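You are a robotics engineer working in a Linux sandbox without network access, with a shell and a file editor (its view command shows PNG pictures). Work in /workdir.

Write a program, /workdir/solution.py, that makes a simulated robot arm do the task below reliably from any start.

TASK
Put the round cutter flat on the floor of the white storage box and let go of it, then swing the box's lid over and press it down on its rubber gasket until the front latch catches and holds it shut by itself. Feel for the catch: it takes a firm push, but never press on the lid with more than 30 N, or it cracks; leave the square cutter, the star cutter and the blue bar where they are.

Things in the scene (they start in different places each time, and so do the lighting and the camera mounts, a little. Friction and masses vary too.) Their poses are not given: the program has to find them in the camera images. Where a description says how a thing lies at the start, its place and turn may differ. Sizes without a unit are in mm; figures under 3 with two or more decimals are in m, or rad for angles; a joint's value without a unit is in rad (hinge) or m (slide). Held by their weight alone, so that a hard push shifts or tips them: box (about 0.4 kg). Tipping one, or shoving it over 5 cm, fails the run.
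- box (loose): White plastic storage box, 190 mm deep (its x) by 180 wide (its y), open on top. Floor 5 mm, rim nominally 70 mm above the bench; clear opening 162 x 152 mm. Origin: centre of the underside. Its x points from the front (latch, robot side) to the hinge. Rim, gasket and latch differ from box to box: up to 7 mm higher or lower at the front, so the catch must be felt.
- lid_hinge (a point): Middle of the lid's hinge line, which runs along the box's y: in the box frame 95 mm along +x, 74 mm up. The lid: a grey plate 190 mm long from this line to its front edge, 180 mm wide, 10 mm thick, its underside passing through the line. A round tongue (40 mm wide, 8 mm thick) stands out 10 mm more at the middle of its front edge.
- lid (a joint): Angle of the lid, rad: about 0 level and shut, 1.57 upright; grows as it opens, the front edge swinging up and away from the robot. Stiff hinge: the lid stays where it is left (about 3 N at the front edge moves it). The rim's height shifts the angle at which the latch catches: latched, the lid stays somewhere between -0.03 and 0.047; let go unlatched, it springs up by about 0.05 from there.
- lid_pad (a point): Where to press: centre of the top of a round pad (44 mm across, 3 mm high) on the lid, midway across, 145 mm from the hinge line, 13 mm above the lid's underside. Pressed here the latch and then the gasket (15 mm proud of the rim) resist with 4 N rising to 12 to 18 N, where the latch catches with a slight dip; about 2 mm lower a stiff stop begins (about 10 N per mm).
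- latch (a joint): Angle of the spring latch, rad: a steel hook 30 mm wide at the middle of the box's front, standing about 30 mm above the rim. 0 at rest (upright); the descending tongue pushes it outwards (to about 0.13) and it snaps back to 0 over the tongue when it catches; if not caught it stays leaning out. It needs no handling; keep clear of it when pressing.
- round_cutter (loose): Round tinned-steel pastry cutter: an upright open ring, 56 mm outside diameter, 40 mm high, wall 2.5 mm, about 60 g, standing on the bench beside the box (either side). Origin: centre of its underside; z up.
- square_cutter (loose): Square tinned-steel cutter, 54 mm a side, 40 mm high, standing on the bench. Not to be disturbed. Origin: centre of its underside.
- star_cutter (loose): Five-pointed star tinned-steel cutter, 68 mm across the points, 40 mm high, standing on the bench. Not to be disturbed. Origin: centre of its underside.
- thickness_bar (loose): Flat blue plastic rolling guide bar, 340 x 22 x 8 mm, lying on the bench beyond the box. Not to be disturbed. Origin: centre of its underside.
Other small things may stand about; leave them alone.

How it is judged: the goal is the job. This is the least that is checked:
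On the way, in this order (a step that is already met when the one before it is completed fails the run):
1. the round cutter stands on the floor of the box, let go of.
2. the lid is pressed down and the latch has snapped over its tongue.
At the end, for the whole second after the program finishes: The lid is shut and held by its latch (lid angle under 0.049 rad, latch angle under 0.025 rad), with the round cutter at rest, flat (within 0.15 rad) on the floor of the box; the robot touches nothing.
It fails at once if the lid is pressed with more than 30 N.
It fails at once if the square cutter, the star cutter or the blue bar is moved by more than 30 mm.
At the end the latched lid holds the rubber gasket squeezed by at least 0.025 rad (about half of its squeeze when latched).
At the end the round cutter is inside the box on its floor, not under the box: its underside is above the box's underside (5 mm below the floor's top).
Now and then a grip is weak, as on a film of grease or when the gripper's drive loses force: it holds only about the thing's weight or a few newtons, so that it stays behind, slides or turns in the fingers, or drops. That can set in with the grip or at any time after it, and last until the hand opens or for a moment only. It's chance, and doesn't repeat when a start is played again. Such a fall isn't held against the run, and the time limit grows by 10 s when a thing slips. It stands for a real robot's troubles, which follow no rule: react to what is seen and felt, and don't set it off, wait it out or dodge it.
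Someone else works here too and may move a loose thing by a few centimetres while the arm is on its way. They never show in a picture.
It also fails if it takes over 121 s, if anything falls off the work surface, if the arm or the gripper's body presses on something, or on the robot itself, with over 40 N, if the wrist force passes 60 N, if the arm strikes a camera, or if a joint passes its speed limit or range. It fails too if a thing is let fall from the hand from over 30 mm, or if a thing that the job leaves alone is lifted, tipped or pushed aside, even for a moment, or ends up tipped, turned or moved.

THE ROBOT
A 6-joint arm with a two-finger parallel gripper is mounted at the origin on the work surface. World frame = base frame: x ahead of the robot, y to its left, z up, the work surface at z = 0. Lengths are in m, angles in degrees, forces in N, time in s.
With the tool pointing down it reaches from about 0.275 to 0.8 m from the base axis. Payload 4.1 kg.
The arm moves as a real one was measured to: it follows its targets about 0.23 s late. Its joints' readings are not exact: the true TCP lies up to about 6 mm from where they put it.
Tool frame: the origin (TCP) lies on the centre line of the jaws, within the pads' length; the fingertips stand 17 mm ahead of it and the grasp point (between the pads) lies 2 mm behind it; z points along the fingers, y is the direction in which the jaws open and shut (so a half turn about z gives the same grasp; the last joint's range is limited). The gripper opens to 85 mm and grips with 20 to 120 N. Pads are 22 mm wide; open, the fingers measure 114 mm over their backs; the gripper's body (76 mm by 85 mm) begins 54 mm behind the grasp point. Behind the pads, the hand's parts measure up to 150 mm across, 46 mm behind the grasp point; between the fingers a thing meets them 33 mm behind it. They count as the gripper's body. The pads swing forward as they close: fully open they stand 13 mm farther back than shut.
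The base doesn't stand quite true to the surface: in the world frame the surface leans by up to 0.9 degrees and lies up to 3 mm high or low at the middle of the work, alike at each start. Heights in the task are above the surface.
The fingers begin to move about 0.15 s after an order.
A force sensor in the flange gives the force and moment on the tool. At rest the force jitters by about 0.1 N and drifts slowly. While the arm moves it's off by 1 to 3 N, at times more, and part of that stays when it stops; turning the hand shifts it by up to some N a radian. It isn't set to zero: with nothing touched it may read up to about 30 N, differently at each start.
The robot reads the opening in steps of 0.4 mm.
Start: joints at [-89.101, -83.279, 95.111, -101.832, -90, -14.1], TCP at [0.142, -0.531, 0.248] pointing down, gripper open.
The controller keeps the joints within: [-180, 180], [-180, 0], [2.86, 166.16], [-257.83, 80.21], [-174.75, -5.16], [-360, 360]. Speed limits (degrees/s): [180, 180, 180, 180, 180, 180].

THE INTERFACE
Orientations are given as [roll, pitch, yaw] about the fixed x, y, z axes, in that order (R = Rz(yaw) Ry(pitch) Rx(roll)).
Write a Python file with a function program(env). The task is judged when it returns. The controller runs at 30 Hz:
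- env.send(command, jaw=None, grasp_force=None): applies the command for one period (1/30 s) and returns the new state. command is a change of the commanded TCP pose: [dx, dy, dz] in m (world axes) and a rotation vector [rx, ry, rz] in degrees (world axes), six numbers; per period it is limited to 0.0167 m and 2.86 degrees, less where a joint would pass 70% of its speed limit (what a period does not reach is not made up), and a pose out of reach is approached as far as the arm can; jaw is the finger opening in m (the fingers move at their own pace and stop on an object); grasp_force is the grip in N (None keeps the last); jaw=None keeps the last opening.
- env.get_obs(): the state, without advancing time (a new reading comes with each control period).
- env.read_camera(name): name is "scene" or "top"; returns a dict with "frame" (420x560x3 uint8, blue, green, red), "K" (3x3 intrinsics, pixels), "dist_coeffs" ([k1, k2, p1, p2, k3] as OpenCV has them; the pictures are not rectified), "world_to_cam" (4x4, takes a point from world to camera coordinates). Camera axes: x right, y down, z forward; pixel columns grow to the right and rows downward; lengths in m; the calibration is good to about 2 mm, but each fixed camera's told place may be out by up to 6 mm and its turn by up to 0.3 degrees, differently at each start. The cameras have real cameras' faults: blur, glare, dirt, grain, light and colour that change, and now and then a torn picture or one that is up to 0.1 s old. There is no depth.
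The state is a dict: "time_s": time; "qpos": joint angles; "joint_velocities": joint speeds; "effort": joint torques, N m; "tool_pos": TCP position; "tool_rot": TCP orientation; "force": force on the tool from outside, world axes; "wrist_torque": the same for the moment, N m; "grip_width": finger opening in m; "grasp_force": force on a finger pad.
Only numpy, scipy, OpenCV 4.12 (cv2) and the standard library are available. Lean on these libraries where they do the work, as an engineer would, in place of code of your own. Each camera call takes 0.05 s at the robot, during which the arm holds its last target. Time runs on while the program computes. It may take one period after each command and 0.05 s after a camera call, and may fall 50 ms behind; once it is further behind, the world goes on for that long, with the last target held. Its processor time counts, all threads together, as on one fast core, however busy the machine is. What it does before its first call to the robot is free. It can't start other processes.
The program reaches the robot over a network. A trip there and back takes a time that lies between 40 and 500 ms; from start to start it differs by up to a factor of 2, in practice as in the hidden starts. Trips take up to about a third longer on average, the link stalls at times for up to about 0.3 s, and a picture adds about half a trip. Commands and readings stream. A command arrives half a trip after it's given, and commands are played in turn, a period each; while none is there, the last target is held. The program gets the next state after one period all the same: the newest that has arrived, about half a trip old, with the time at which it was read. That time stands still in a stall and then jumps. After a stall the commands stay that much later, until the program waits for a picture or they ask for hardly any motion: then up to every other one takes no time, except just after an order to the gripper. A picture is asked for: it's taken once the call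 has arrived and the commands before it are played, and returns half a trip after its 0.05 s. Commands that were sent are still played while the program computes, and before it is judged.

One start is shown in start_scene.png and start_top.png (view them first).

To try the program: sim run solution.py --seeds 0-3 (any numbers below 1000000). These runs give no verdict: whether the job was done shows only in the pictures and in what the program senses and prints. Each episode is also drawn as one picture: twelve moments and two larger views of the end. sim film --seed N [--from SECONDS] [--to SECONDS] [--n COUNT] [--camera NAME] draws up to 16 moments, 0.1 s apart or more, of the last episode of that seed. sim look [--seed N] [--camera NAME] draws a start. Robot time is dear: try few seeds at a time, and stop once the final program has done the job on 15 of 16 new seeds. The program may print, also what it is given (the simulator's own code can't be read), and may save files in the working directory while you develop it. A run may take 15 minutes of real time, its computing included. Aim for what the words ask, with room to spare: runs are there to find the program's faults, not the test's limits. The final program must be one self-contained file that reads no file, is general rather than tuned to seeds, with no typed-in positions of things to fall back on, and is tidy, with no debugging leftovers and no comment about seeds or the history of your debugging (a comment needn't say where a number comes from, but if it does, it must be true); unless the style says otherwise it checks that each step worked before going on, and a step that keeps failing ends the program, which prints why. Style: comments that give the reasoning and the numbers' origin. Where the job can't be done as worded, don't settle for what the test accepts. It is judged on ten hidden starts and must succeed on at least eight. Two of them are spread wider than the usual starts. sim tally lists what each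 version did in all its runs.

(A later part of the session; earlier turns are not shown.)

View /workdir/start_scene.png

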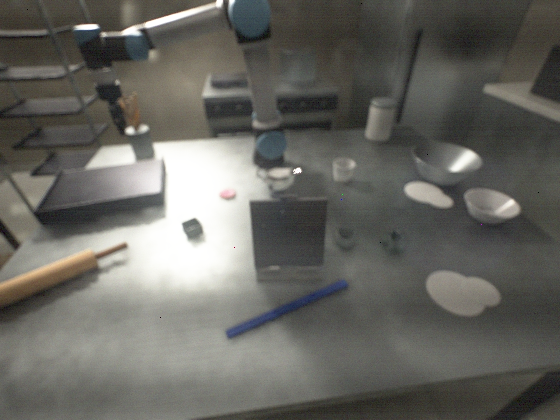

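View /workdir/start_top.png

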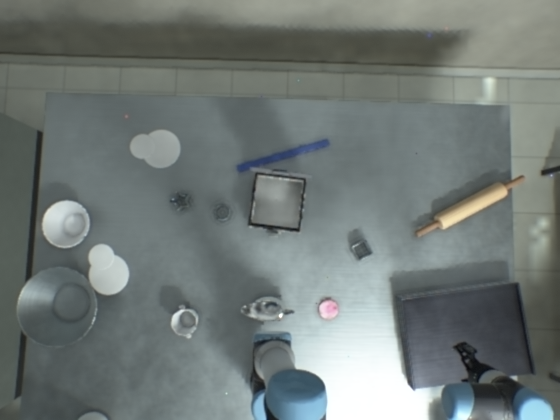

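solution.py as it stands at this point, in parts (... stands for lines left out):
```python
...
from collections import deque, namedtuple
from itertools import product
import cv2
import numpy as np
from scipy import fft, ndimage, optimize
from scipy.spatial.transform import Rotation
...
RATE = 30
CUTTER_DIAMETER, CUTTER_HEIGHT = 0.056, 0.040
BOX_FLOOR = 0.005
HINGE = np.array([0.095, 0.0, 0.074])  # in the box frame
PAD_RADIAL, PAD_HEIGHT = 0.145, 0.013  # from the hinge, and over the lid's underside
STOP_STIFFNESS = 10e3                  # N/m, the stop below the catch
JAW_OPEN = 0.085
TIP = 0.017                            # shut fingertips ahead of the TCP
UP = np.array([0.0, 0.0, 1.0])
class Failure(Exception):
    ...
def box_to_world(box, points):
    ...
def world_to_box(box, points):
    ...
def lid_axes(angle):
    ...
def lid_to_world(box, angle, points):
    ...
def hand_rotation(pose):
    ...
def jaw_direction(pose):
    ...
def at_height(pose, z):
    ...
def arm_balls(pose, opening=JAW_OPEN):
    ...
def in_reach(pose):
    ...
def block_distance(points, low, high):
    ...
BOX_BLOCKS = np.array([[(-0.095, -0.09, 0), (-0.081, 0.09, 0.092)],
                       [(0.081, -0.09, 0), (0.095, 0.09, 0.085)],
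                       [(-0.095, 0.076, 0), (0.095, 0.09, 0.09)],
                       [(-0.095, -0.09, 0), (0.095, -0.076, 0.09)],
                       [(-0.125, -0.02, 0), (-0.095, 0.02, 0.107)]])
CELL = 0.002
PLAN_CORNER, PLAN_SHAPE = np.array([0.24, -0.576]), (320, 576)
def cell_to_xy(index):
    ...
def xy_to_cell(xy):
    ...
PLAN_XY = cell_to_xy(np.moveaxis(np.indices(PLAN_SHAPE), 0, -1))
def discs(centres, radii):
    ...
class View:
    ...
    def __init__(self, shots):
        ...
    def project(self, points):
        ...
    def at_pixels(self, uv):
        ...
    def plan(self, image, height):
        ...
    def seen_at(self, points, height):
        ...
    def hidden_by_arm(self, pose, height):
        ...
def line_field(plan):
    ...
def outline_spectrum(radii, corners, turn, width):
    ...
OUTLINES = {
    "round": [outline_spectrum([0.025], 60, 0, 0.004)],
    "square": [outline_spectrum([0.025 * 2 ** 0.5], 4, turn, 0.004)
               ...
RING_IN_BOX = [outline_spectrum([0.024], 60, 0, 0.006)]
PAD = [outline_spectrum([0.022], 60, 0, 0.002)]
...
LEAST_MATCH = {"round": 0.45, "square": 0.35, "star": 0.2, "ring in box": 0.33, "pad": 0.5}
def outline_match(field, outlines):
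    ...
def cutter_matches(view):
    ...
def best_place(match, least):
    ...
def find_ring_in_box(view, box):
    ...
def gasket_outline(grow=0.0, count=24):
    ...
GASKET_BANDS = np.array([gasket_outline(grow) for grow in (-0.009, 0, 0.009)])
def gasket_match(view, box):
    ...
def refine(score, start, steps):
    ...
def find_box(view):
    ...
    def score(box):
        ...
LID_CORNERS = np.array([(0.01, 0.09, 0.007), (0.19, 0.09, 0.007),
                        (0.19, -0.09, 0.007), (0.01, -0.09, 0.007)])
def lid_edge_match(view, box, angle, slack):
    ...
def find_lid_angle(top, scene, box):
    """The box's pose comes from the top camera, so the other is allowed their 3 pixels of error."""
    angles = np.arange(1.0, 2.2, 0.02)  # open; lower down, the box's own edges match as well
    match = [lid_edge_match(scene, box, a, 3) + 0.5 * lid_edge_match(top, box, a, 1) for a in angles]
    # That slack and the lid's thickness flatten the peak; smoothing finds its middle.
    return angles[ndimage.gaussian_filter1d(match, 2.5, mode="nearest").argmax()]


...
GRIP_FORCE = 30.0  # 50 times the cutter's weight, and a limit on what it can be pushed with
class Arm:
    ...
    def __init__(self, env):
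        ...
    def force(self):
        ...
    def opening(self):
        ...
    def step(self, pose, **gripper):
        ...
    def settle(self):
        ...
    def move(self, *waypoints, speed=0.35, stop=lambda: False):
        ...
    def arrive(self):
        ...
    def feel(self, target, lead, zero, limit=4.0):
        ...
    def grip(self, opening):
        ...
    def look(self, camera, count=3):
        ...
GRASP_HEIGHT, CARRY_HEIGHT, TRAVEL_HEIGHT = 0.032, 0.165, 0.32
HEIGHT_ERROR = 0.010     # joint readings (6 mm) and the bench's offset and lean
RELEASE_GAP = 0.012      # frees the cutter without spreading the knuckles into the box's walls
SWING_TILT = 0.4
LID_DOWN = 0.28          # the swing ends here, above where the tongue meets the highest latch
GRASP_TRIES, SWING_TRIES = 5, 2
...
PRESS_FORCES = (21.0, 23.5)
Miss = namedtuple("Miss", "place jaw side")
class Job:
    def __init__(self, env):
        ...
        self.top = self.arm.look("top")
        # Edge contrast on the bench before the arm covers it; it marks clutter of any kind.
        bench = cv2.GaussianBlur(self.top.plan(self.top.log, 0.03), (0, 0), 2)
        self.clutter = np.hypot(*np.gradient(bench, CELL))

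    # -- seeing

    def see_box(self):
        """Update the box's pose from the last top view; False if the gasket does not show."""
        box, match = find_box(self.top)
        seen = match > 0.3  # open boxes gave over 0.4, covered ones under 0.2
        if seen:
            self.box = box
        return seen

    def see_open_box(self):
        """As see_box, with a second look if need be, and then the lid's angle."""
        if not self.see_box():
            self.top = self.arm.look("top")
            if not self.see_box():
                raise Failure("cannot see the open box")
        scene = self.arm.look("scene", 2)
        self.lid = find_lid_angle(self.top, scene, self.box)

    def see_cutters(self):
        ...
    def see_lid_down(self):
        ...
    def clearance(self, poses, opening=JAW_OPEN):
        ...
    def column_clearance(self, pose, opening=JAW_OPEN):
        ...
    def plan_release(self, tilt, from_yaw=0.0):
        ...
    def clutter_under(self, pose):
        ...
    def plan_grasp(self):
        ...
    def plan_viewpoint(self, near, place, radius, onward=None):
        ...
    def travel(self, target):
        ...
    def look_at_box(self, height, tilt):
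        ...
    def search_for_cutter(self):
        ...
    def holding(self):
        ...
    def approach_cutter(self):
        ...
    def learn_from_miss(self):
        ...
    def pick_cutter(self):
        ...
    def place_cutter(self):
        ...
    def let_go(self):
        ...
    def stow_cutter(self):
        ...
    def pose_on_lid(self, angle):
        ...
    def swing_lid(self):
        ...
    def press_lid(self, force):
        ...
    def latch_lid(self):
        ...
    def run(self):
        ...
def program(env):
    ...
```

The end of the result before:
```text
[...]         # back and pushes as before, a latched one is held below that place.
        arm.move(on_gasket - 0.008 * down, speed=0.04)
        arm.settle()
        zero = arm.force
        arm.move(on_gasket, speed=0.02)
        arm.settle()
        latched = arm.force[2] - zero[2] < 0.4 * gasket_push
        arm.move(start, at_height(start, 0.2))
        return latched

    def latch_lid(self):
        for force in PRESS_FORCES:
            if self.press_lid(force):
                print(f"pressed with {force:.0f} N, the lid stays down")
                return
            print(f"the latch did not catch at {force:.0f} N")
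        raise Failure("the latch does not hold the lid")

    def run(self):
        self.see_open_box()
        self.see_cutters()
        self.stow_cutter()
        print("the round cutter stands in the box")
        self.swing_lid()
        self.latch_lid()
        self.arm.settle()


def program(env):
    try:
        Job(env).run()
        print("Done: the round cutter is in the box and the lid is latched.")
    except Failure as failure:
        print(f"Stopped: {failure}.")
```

```bash
cd /workdir; python3 - <<'E'
s=open('solution.py').read()
def rep(a,b):
    global s
    assert s.count(a)==1,(s.count(a),a); s=s.replace(a,b)
rep('''    def see_box(self):
        """Update the box's pose from the last top view; False if the gasket does not show."""
        box, match = find_box(self.top)
        seen = match > 0.3  # open boxes gave over 0.4, covered ones under 0.2
        if seen:
            self.box = box
        return seen
''','''    def see_box(self, least=0.3):
        """Update the box's pose from the last top view; False if the gasket does not show.

        Open boxes in full view matched by 0.37 or more, boxes under their lid by under 0.2.
        """
        box, match = find_box(self.top)
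        if match > least:
            self.box = box
        return match > least
''')
rep('''            if not self.see_box():
                raise Failure("cannot''','''            if not self.see_box(least=0.22):  # nothing should hide it now, so allow for glare
                raise Failure("cannot''')
rep('''    match = [lid_edge_match(scene, box, a, 3) + 0.5 * lid_edge_match(top, box, a, 1) for a in angles]
''','''    match = [lid_edge_match(scene, box, angle, 3) + 0.5 * lid_edge_match(top, box, angle, 1)
             for angle in angles]
''')
rep('''"""The box's pose comes from the top camera, so the other is allowed their 3 pixels of error."""''','''"""Angle of the open lid. The cameras may disagree by about 3 of the scene camera's pixels."""''')
open('solution.py','w').write(s)
E
sim run solution.py --seeds 100-103
```

```text
seed 100: ran (70.87 s, 2.62 s of it while the program computed)
  peaks (forces smoothed over 0.04 s; joint_speed as a share of its limit): {'wrist_N': 22.37, 'joint_speed': 0.53}
  printed:
    the round cutter stands in the box
    pressed with 21 N, the lid stays down
    Done: the round cutter is in the box and the lid is latched.
seed 101: ran (72.6 s, 2.83 s of it while the program computed)
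  peaks (forces smoothed over 0.04 s; joint_speed as a share of its limit): {'wrist_N': 21.48, 'joint_speed': 0.5}
  printed:
    the round cutter stands in the box
    pressed with 21 N, the lid stays down
    Done: the round cutter is in the box and the lid is latched.
seed 102: ran (83.34 s, 3.69 s of it while the program computed)
  peaks (forces smoothed over 0.04 s; joint_speed as a share of its limit): {'wrist_N': 21.33, 'joint_speed': 0.44}; upsets: ['round_cutter was moved 26 mm at 6.3 s']
  printed:
    a finger landed on the cutter
    the round cutter stands in the box
    pressed with 21 N, the lid stays down
    Done: the round cutter is in the box and the lid is latched.
seed 103: ran (66.61 s, 1.91 s of it while the program computed)
  peaks (forces smoothed over 0.04 s; joint_speed as a share of its limit): {'wrist_N': 22.47, 'joint_speed': 0.52}; upsets: ['round_cutter was moved 18 mm at 6.6 s']
  printed:
    the round cutter stands in the box
    pressed with 21 N, the lid stays down
    Done: the round cutter is in the box and the lid is latched.
seed 100 drawn, picture: /workdir/pics/film_22_100.png
seed 101 drawn, picture: /workdir/pics/film_22_101.png
seed 102 drawn, picture: /workdir/pics/film_22_102.png
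seed 103 drawn, picture: /workdir/pics/film_22_103.png
4 run
```

View /workdir/pics/film_22_102.png

```bash
cd /workdir; sim film --seed 102 --from 5 --to 28 --n 16 --camera top
```

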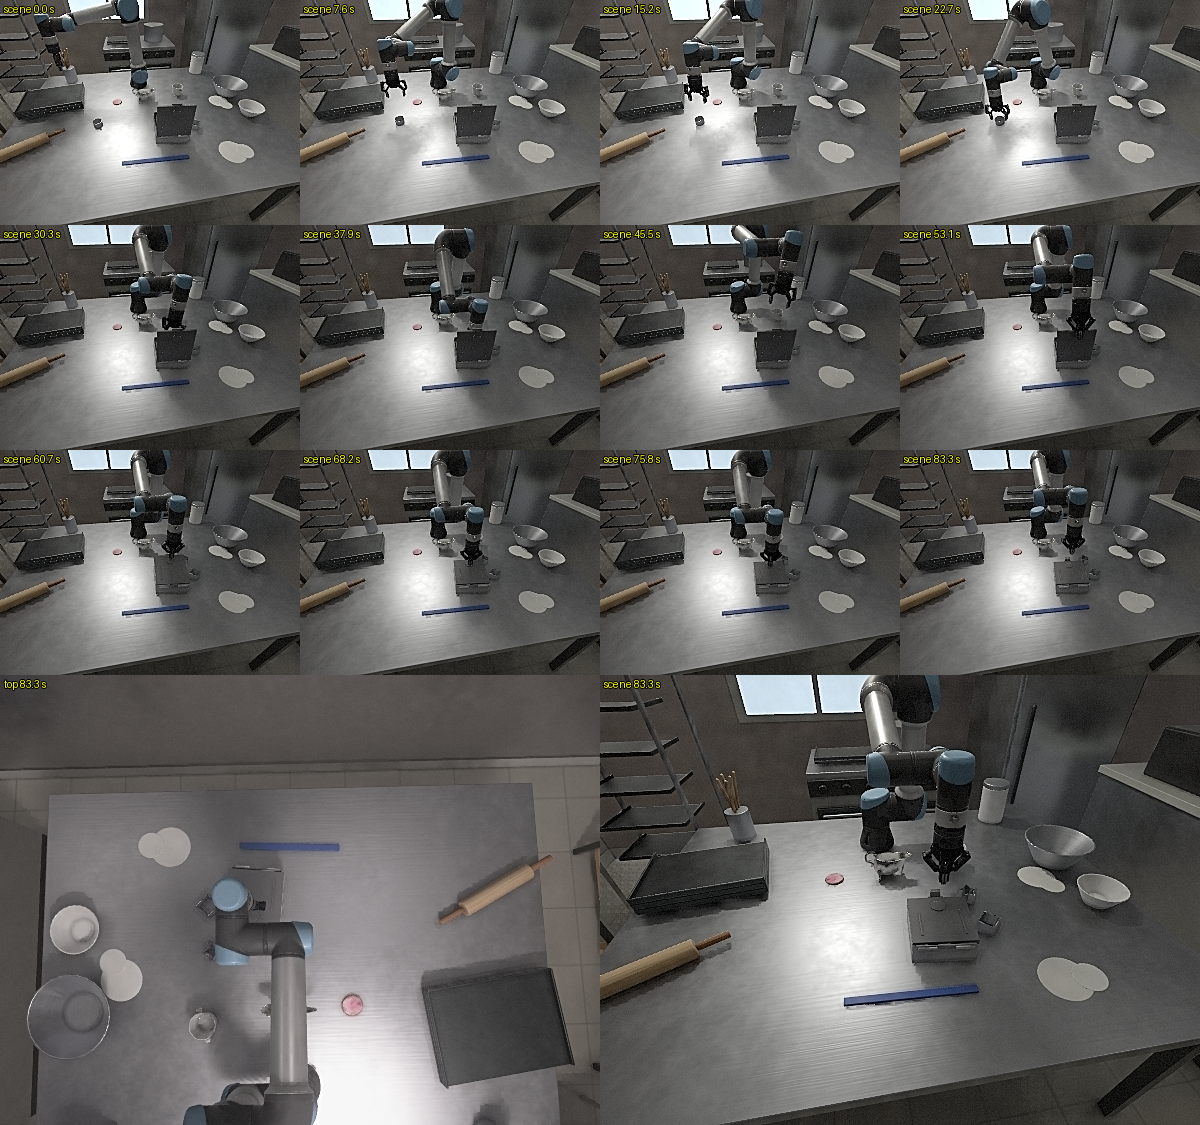

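```text
picture: /workdir/pics/part_0_102.png
```

View /workdir/pics/part_0_102.png

```bash
cd /workdir; sim run solution.py --seeds 104-109 | grep -v "stands in the box\|stays down"
```

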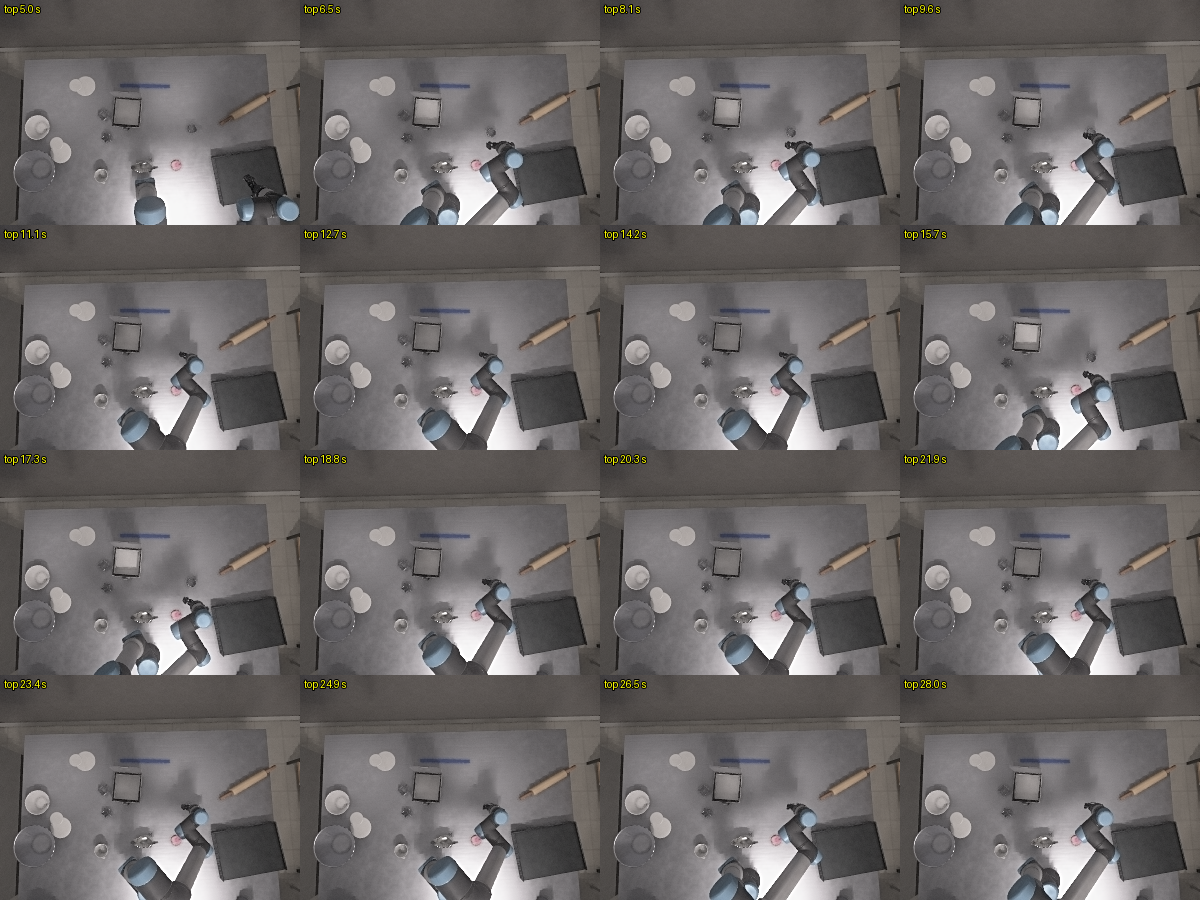

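```text
seed 104: ran (76.13 s, 1.03 s of it while the program computed)
  peaks (forces smoothed over 0.04 s; joint_speed as a share of its limit): {'wrist_N': 22.98, 'joint_speed': 0.52}
  printed:
    Done: the round cutter is in the box and the lid is latched.
seed 105: ran (73.06 s, 1.26 s of it while the program computed)
  peaks (forces smoothed over 0.04 s; joint_speed as a share of its limit): {'wrist_N': 20.92, 'joint_speed': 0.47}; upsets: ['round_cutter was moved 29 mm at 7.0 s']
  printed:
    Done: the round cutter is in the box and the lid is latched.
seed 106: ran (83.8 s, 1.67 s of it while the program computed)
  peaks (forces smoothed over 0.04 s; joint_speed as a share of its limit): {'wrist_N': 20.77, 'joint_speed': 0.3}
  printed:
    Done: the round cutter is in the box and the lid is latched.
seed 107: ran (69.81 s, 1.2 s of it while the program computed)
  peaks (forces smoothed over 0.04 s; joint_speed as a share of its limit): {'wrist_N': 22.48, 'joint_speed': 0.55}
  printed:
    Done: the round cutter is in the box and the lid is latched.
seed 108: ran (76.18 s, 0.96 s of it while the program computed)
  peaks (forces smoothed over 0.04 s; joint_speed as a share of its limit): {'wrist_N': 22.93, 'joint_speed': 0.52}; upsets: ['round_cutter was moved 27 mm at 6.4 s']
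  printed:
    Done: the round cutter is in the box and the lid is latched.
seed 109: ran (88.24 s, 1.38 s of it while the program computed)
  peaks (forces smoothed over 0.04 s; joint_speed as a share of its limit): {'wrist_N': 21.67, 'joint_speed': 0.37}
  printed:
    the cutter slipped out on the way up
    a finger landed on the cutter
    Done: the round cutter is in the box and the lid is latched.
seed 104 drawn, picture: /workdir/pics/film_28_104.png
seed 105 drawn, picture: /workdir/pics/film_28_105.png
seed 106 drawn, picture: /workdir/pics/film_28_106.png
seed 107 drawn, picture: /workdir/pics/film_28_107.png
seed 108 drawn, picture: /workdir/pics/film_28_108.png
seed 109 drawn, picture: /workdir/pics/film_28_109.png
6 run
```

View /workdir/pics/film_28_109.png

```bash
cd /workdir; p=$(sim film --seed 109 --from 11 --to 33 --n 16 --camera scene | awk '{print $2}'); cp $p /tmp/f.png; sim tally
```

View /tmp/f.png

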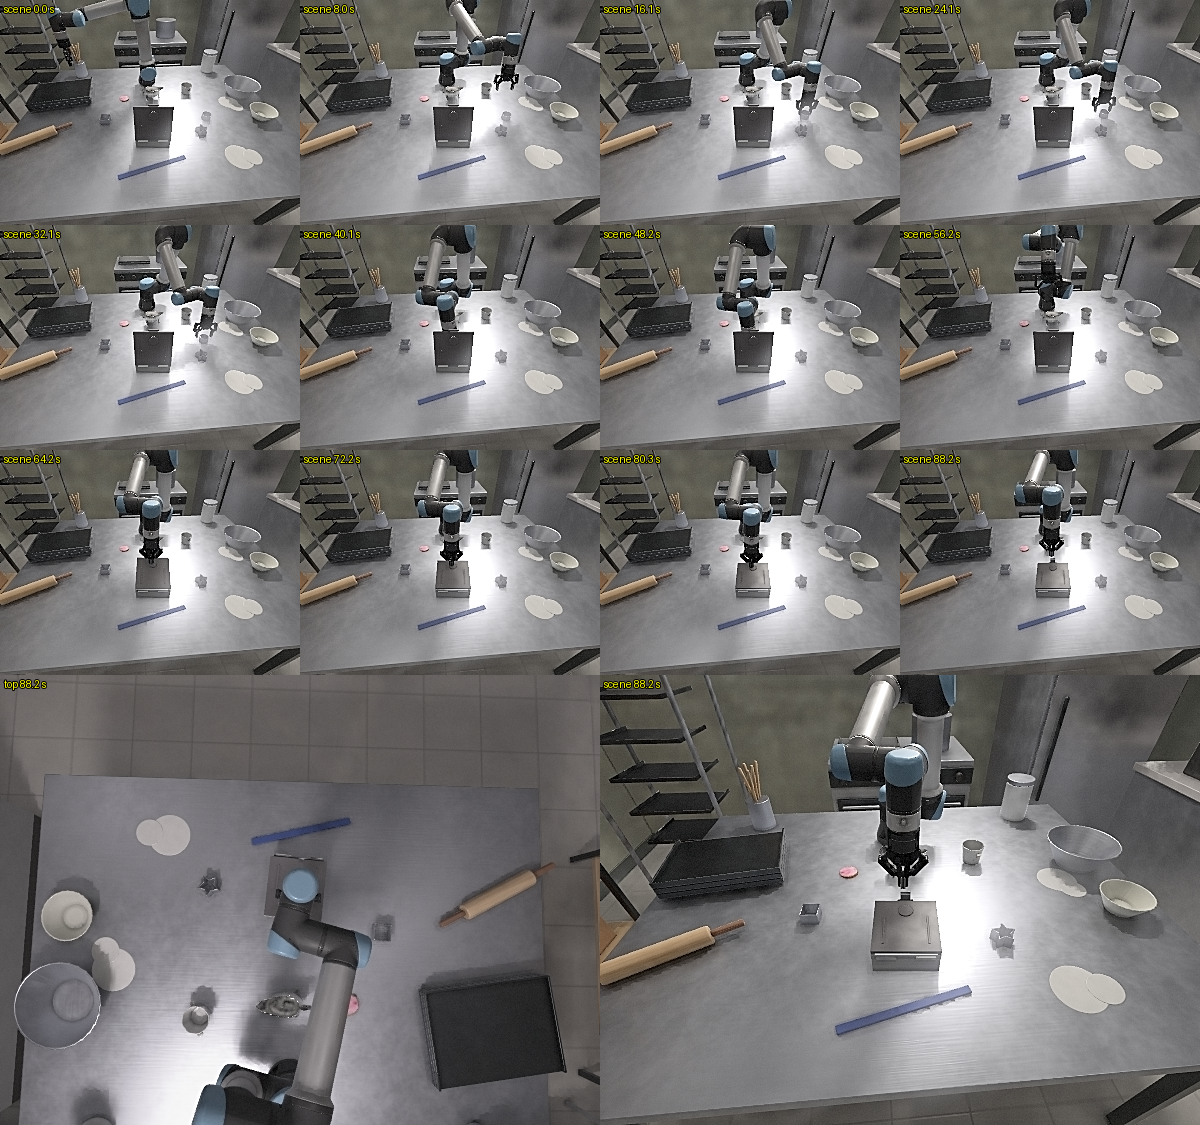

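```text
version 1, dev/cap.py: 2 runs, on seeds 0-1; peak wrist force 0 N, highest fall 0 mm, largest shift of a thing to be left alone 0 mm
version 2, dev/recorded.py: 1 runs, on seeds 3; peak wrist force 41 N, highest fall 0 mm, largest shift of a thing to be left alone 0 mm
version 3, dev/recorded.py: 4 runs, on seeds 0-1,4,12; peak wrist force 23 N, highest fall 0 mm, largest shift of a thing to be left alone 0 mm
version 4, dev/recorded.py: 6 runs, on seeds 6,9,21,23,25,34; peak wrist force 17 N, highest fall 0 mm, largest shift of a thing to be left alone 0 mm
version 5, dev/recorded.py: 1 runs, on seeds 14; peak wrist force 10 N, highest fall 0 mm, largest shift of a thing to be left alone 0 mm
version 6, dev/recorded.py: 1 runs, on seeds 14; peak wrist force 21 N, highest fall 0 mm, largest shift of a thing to be left alone 0 mm
version 7, dev/recorded.py: 1 runs, on seeds 22; peak wrist force 14 N, highest fall 112 mm, largest shift of a thing to be left alone 0 mm
version 8, dev/recorded.py: 1 runs, on seeds 16; peak wrist force 6 N, highest fall 30 mm, largest shift of a thing to be left alone 0 mm
version 9, dev/recorded.py: 1 runs, on seeds 17; peak wrist force 5 N, highest fall 97 mm, largest shift of a thing to be left alone 0 mm
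version 10, solution.py as it stands: 10 runs, on seeds 100-109; peak wrist force 23 N, highest fall 32 mm, largest shift of a thing to be left alone 0 mm
```

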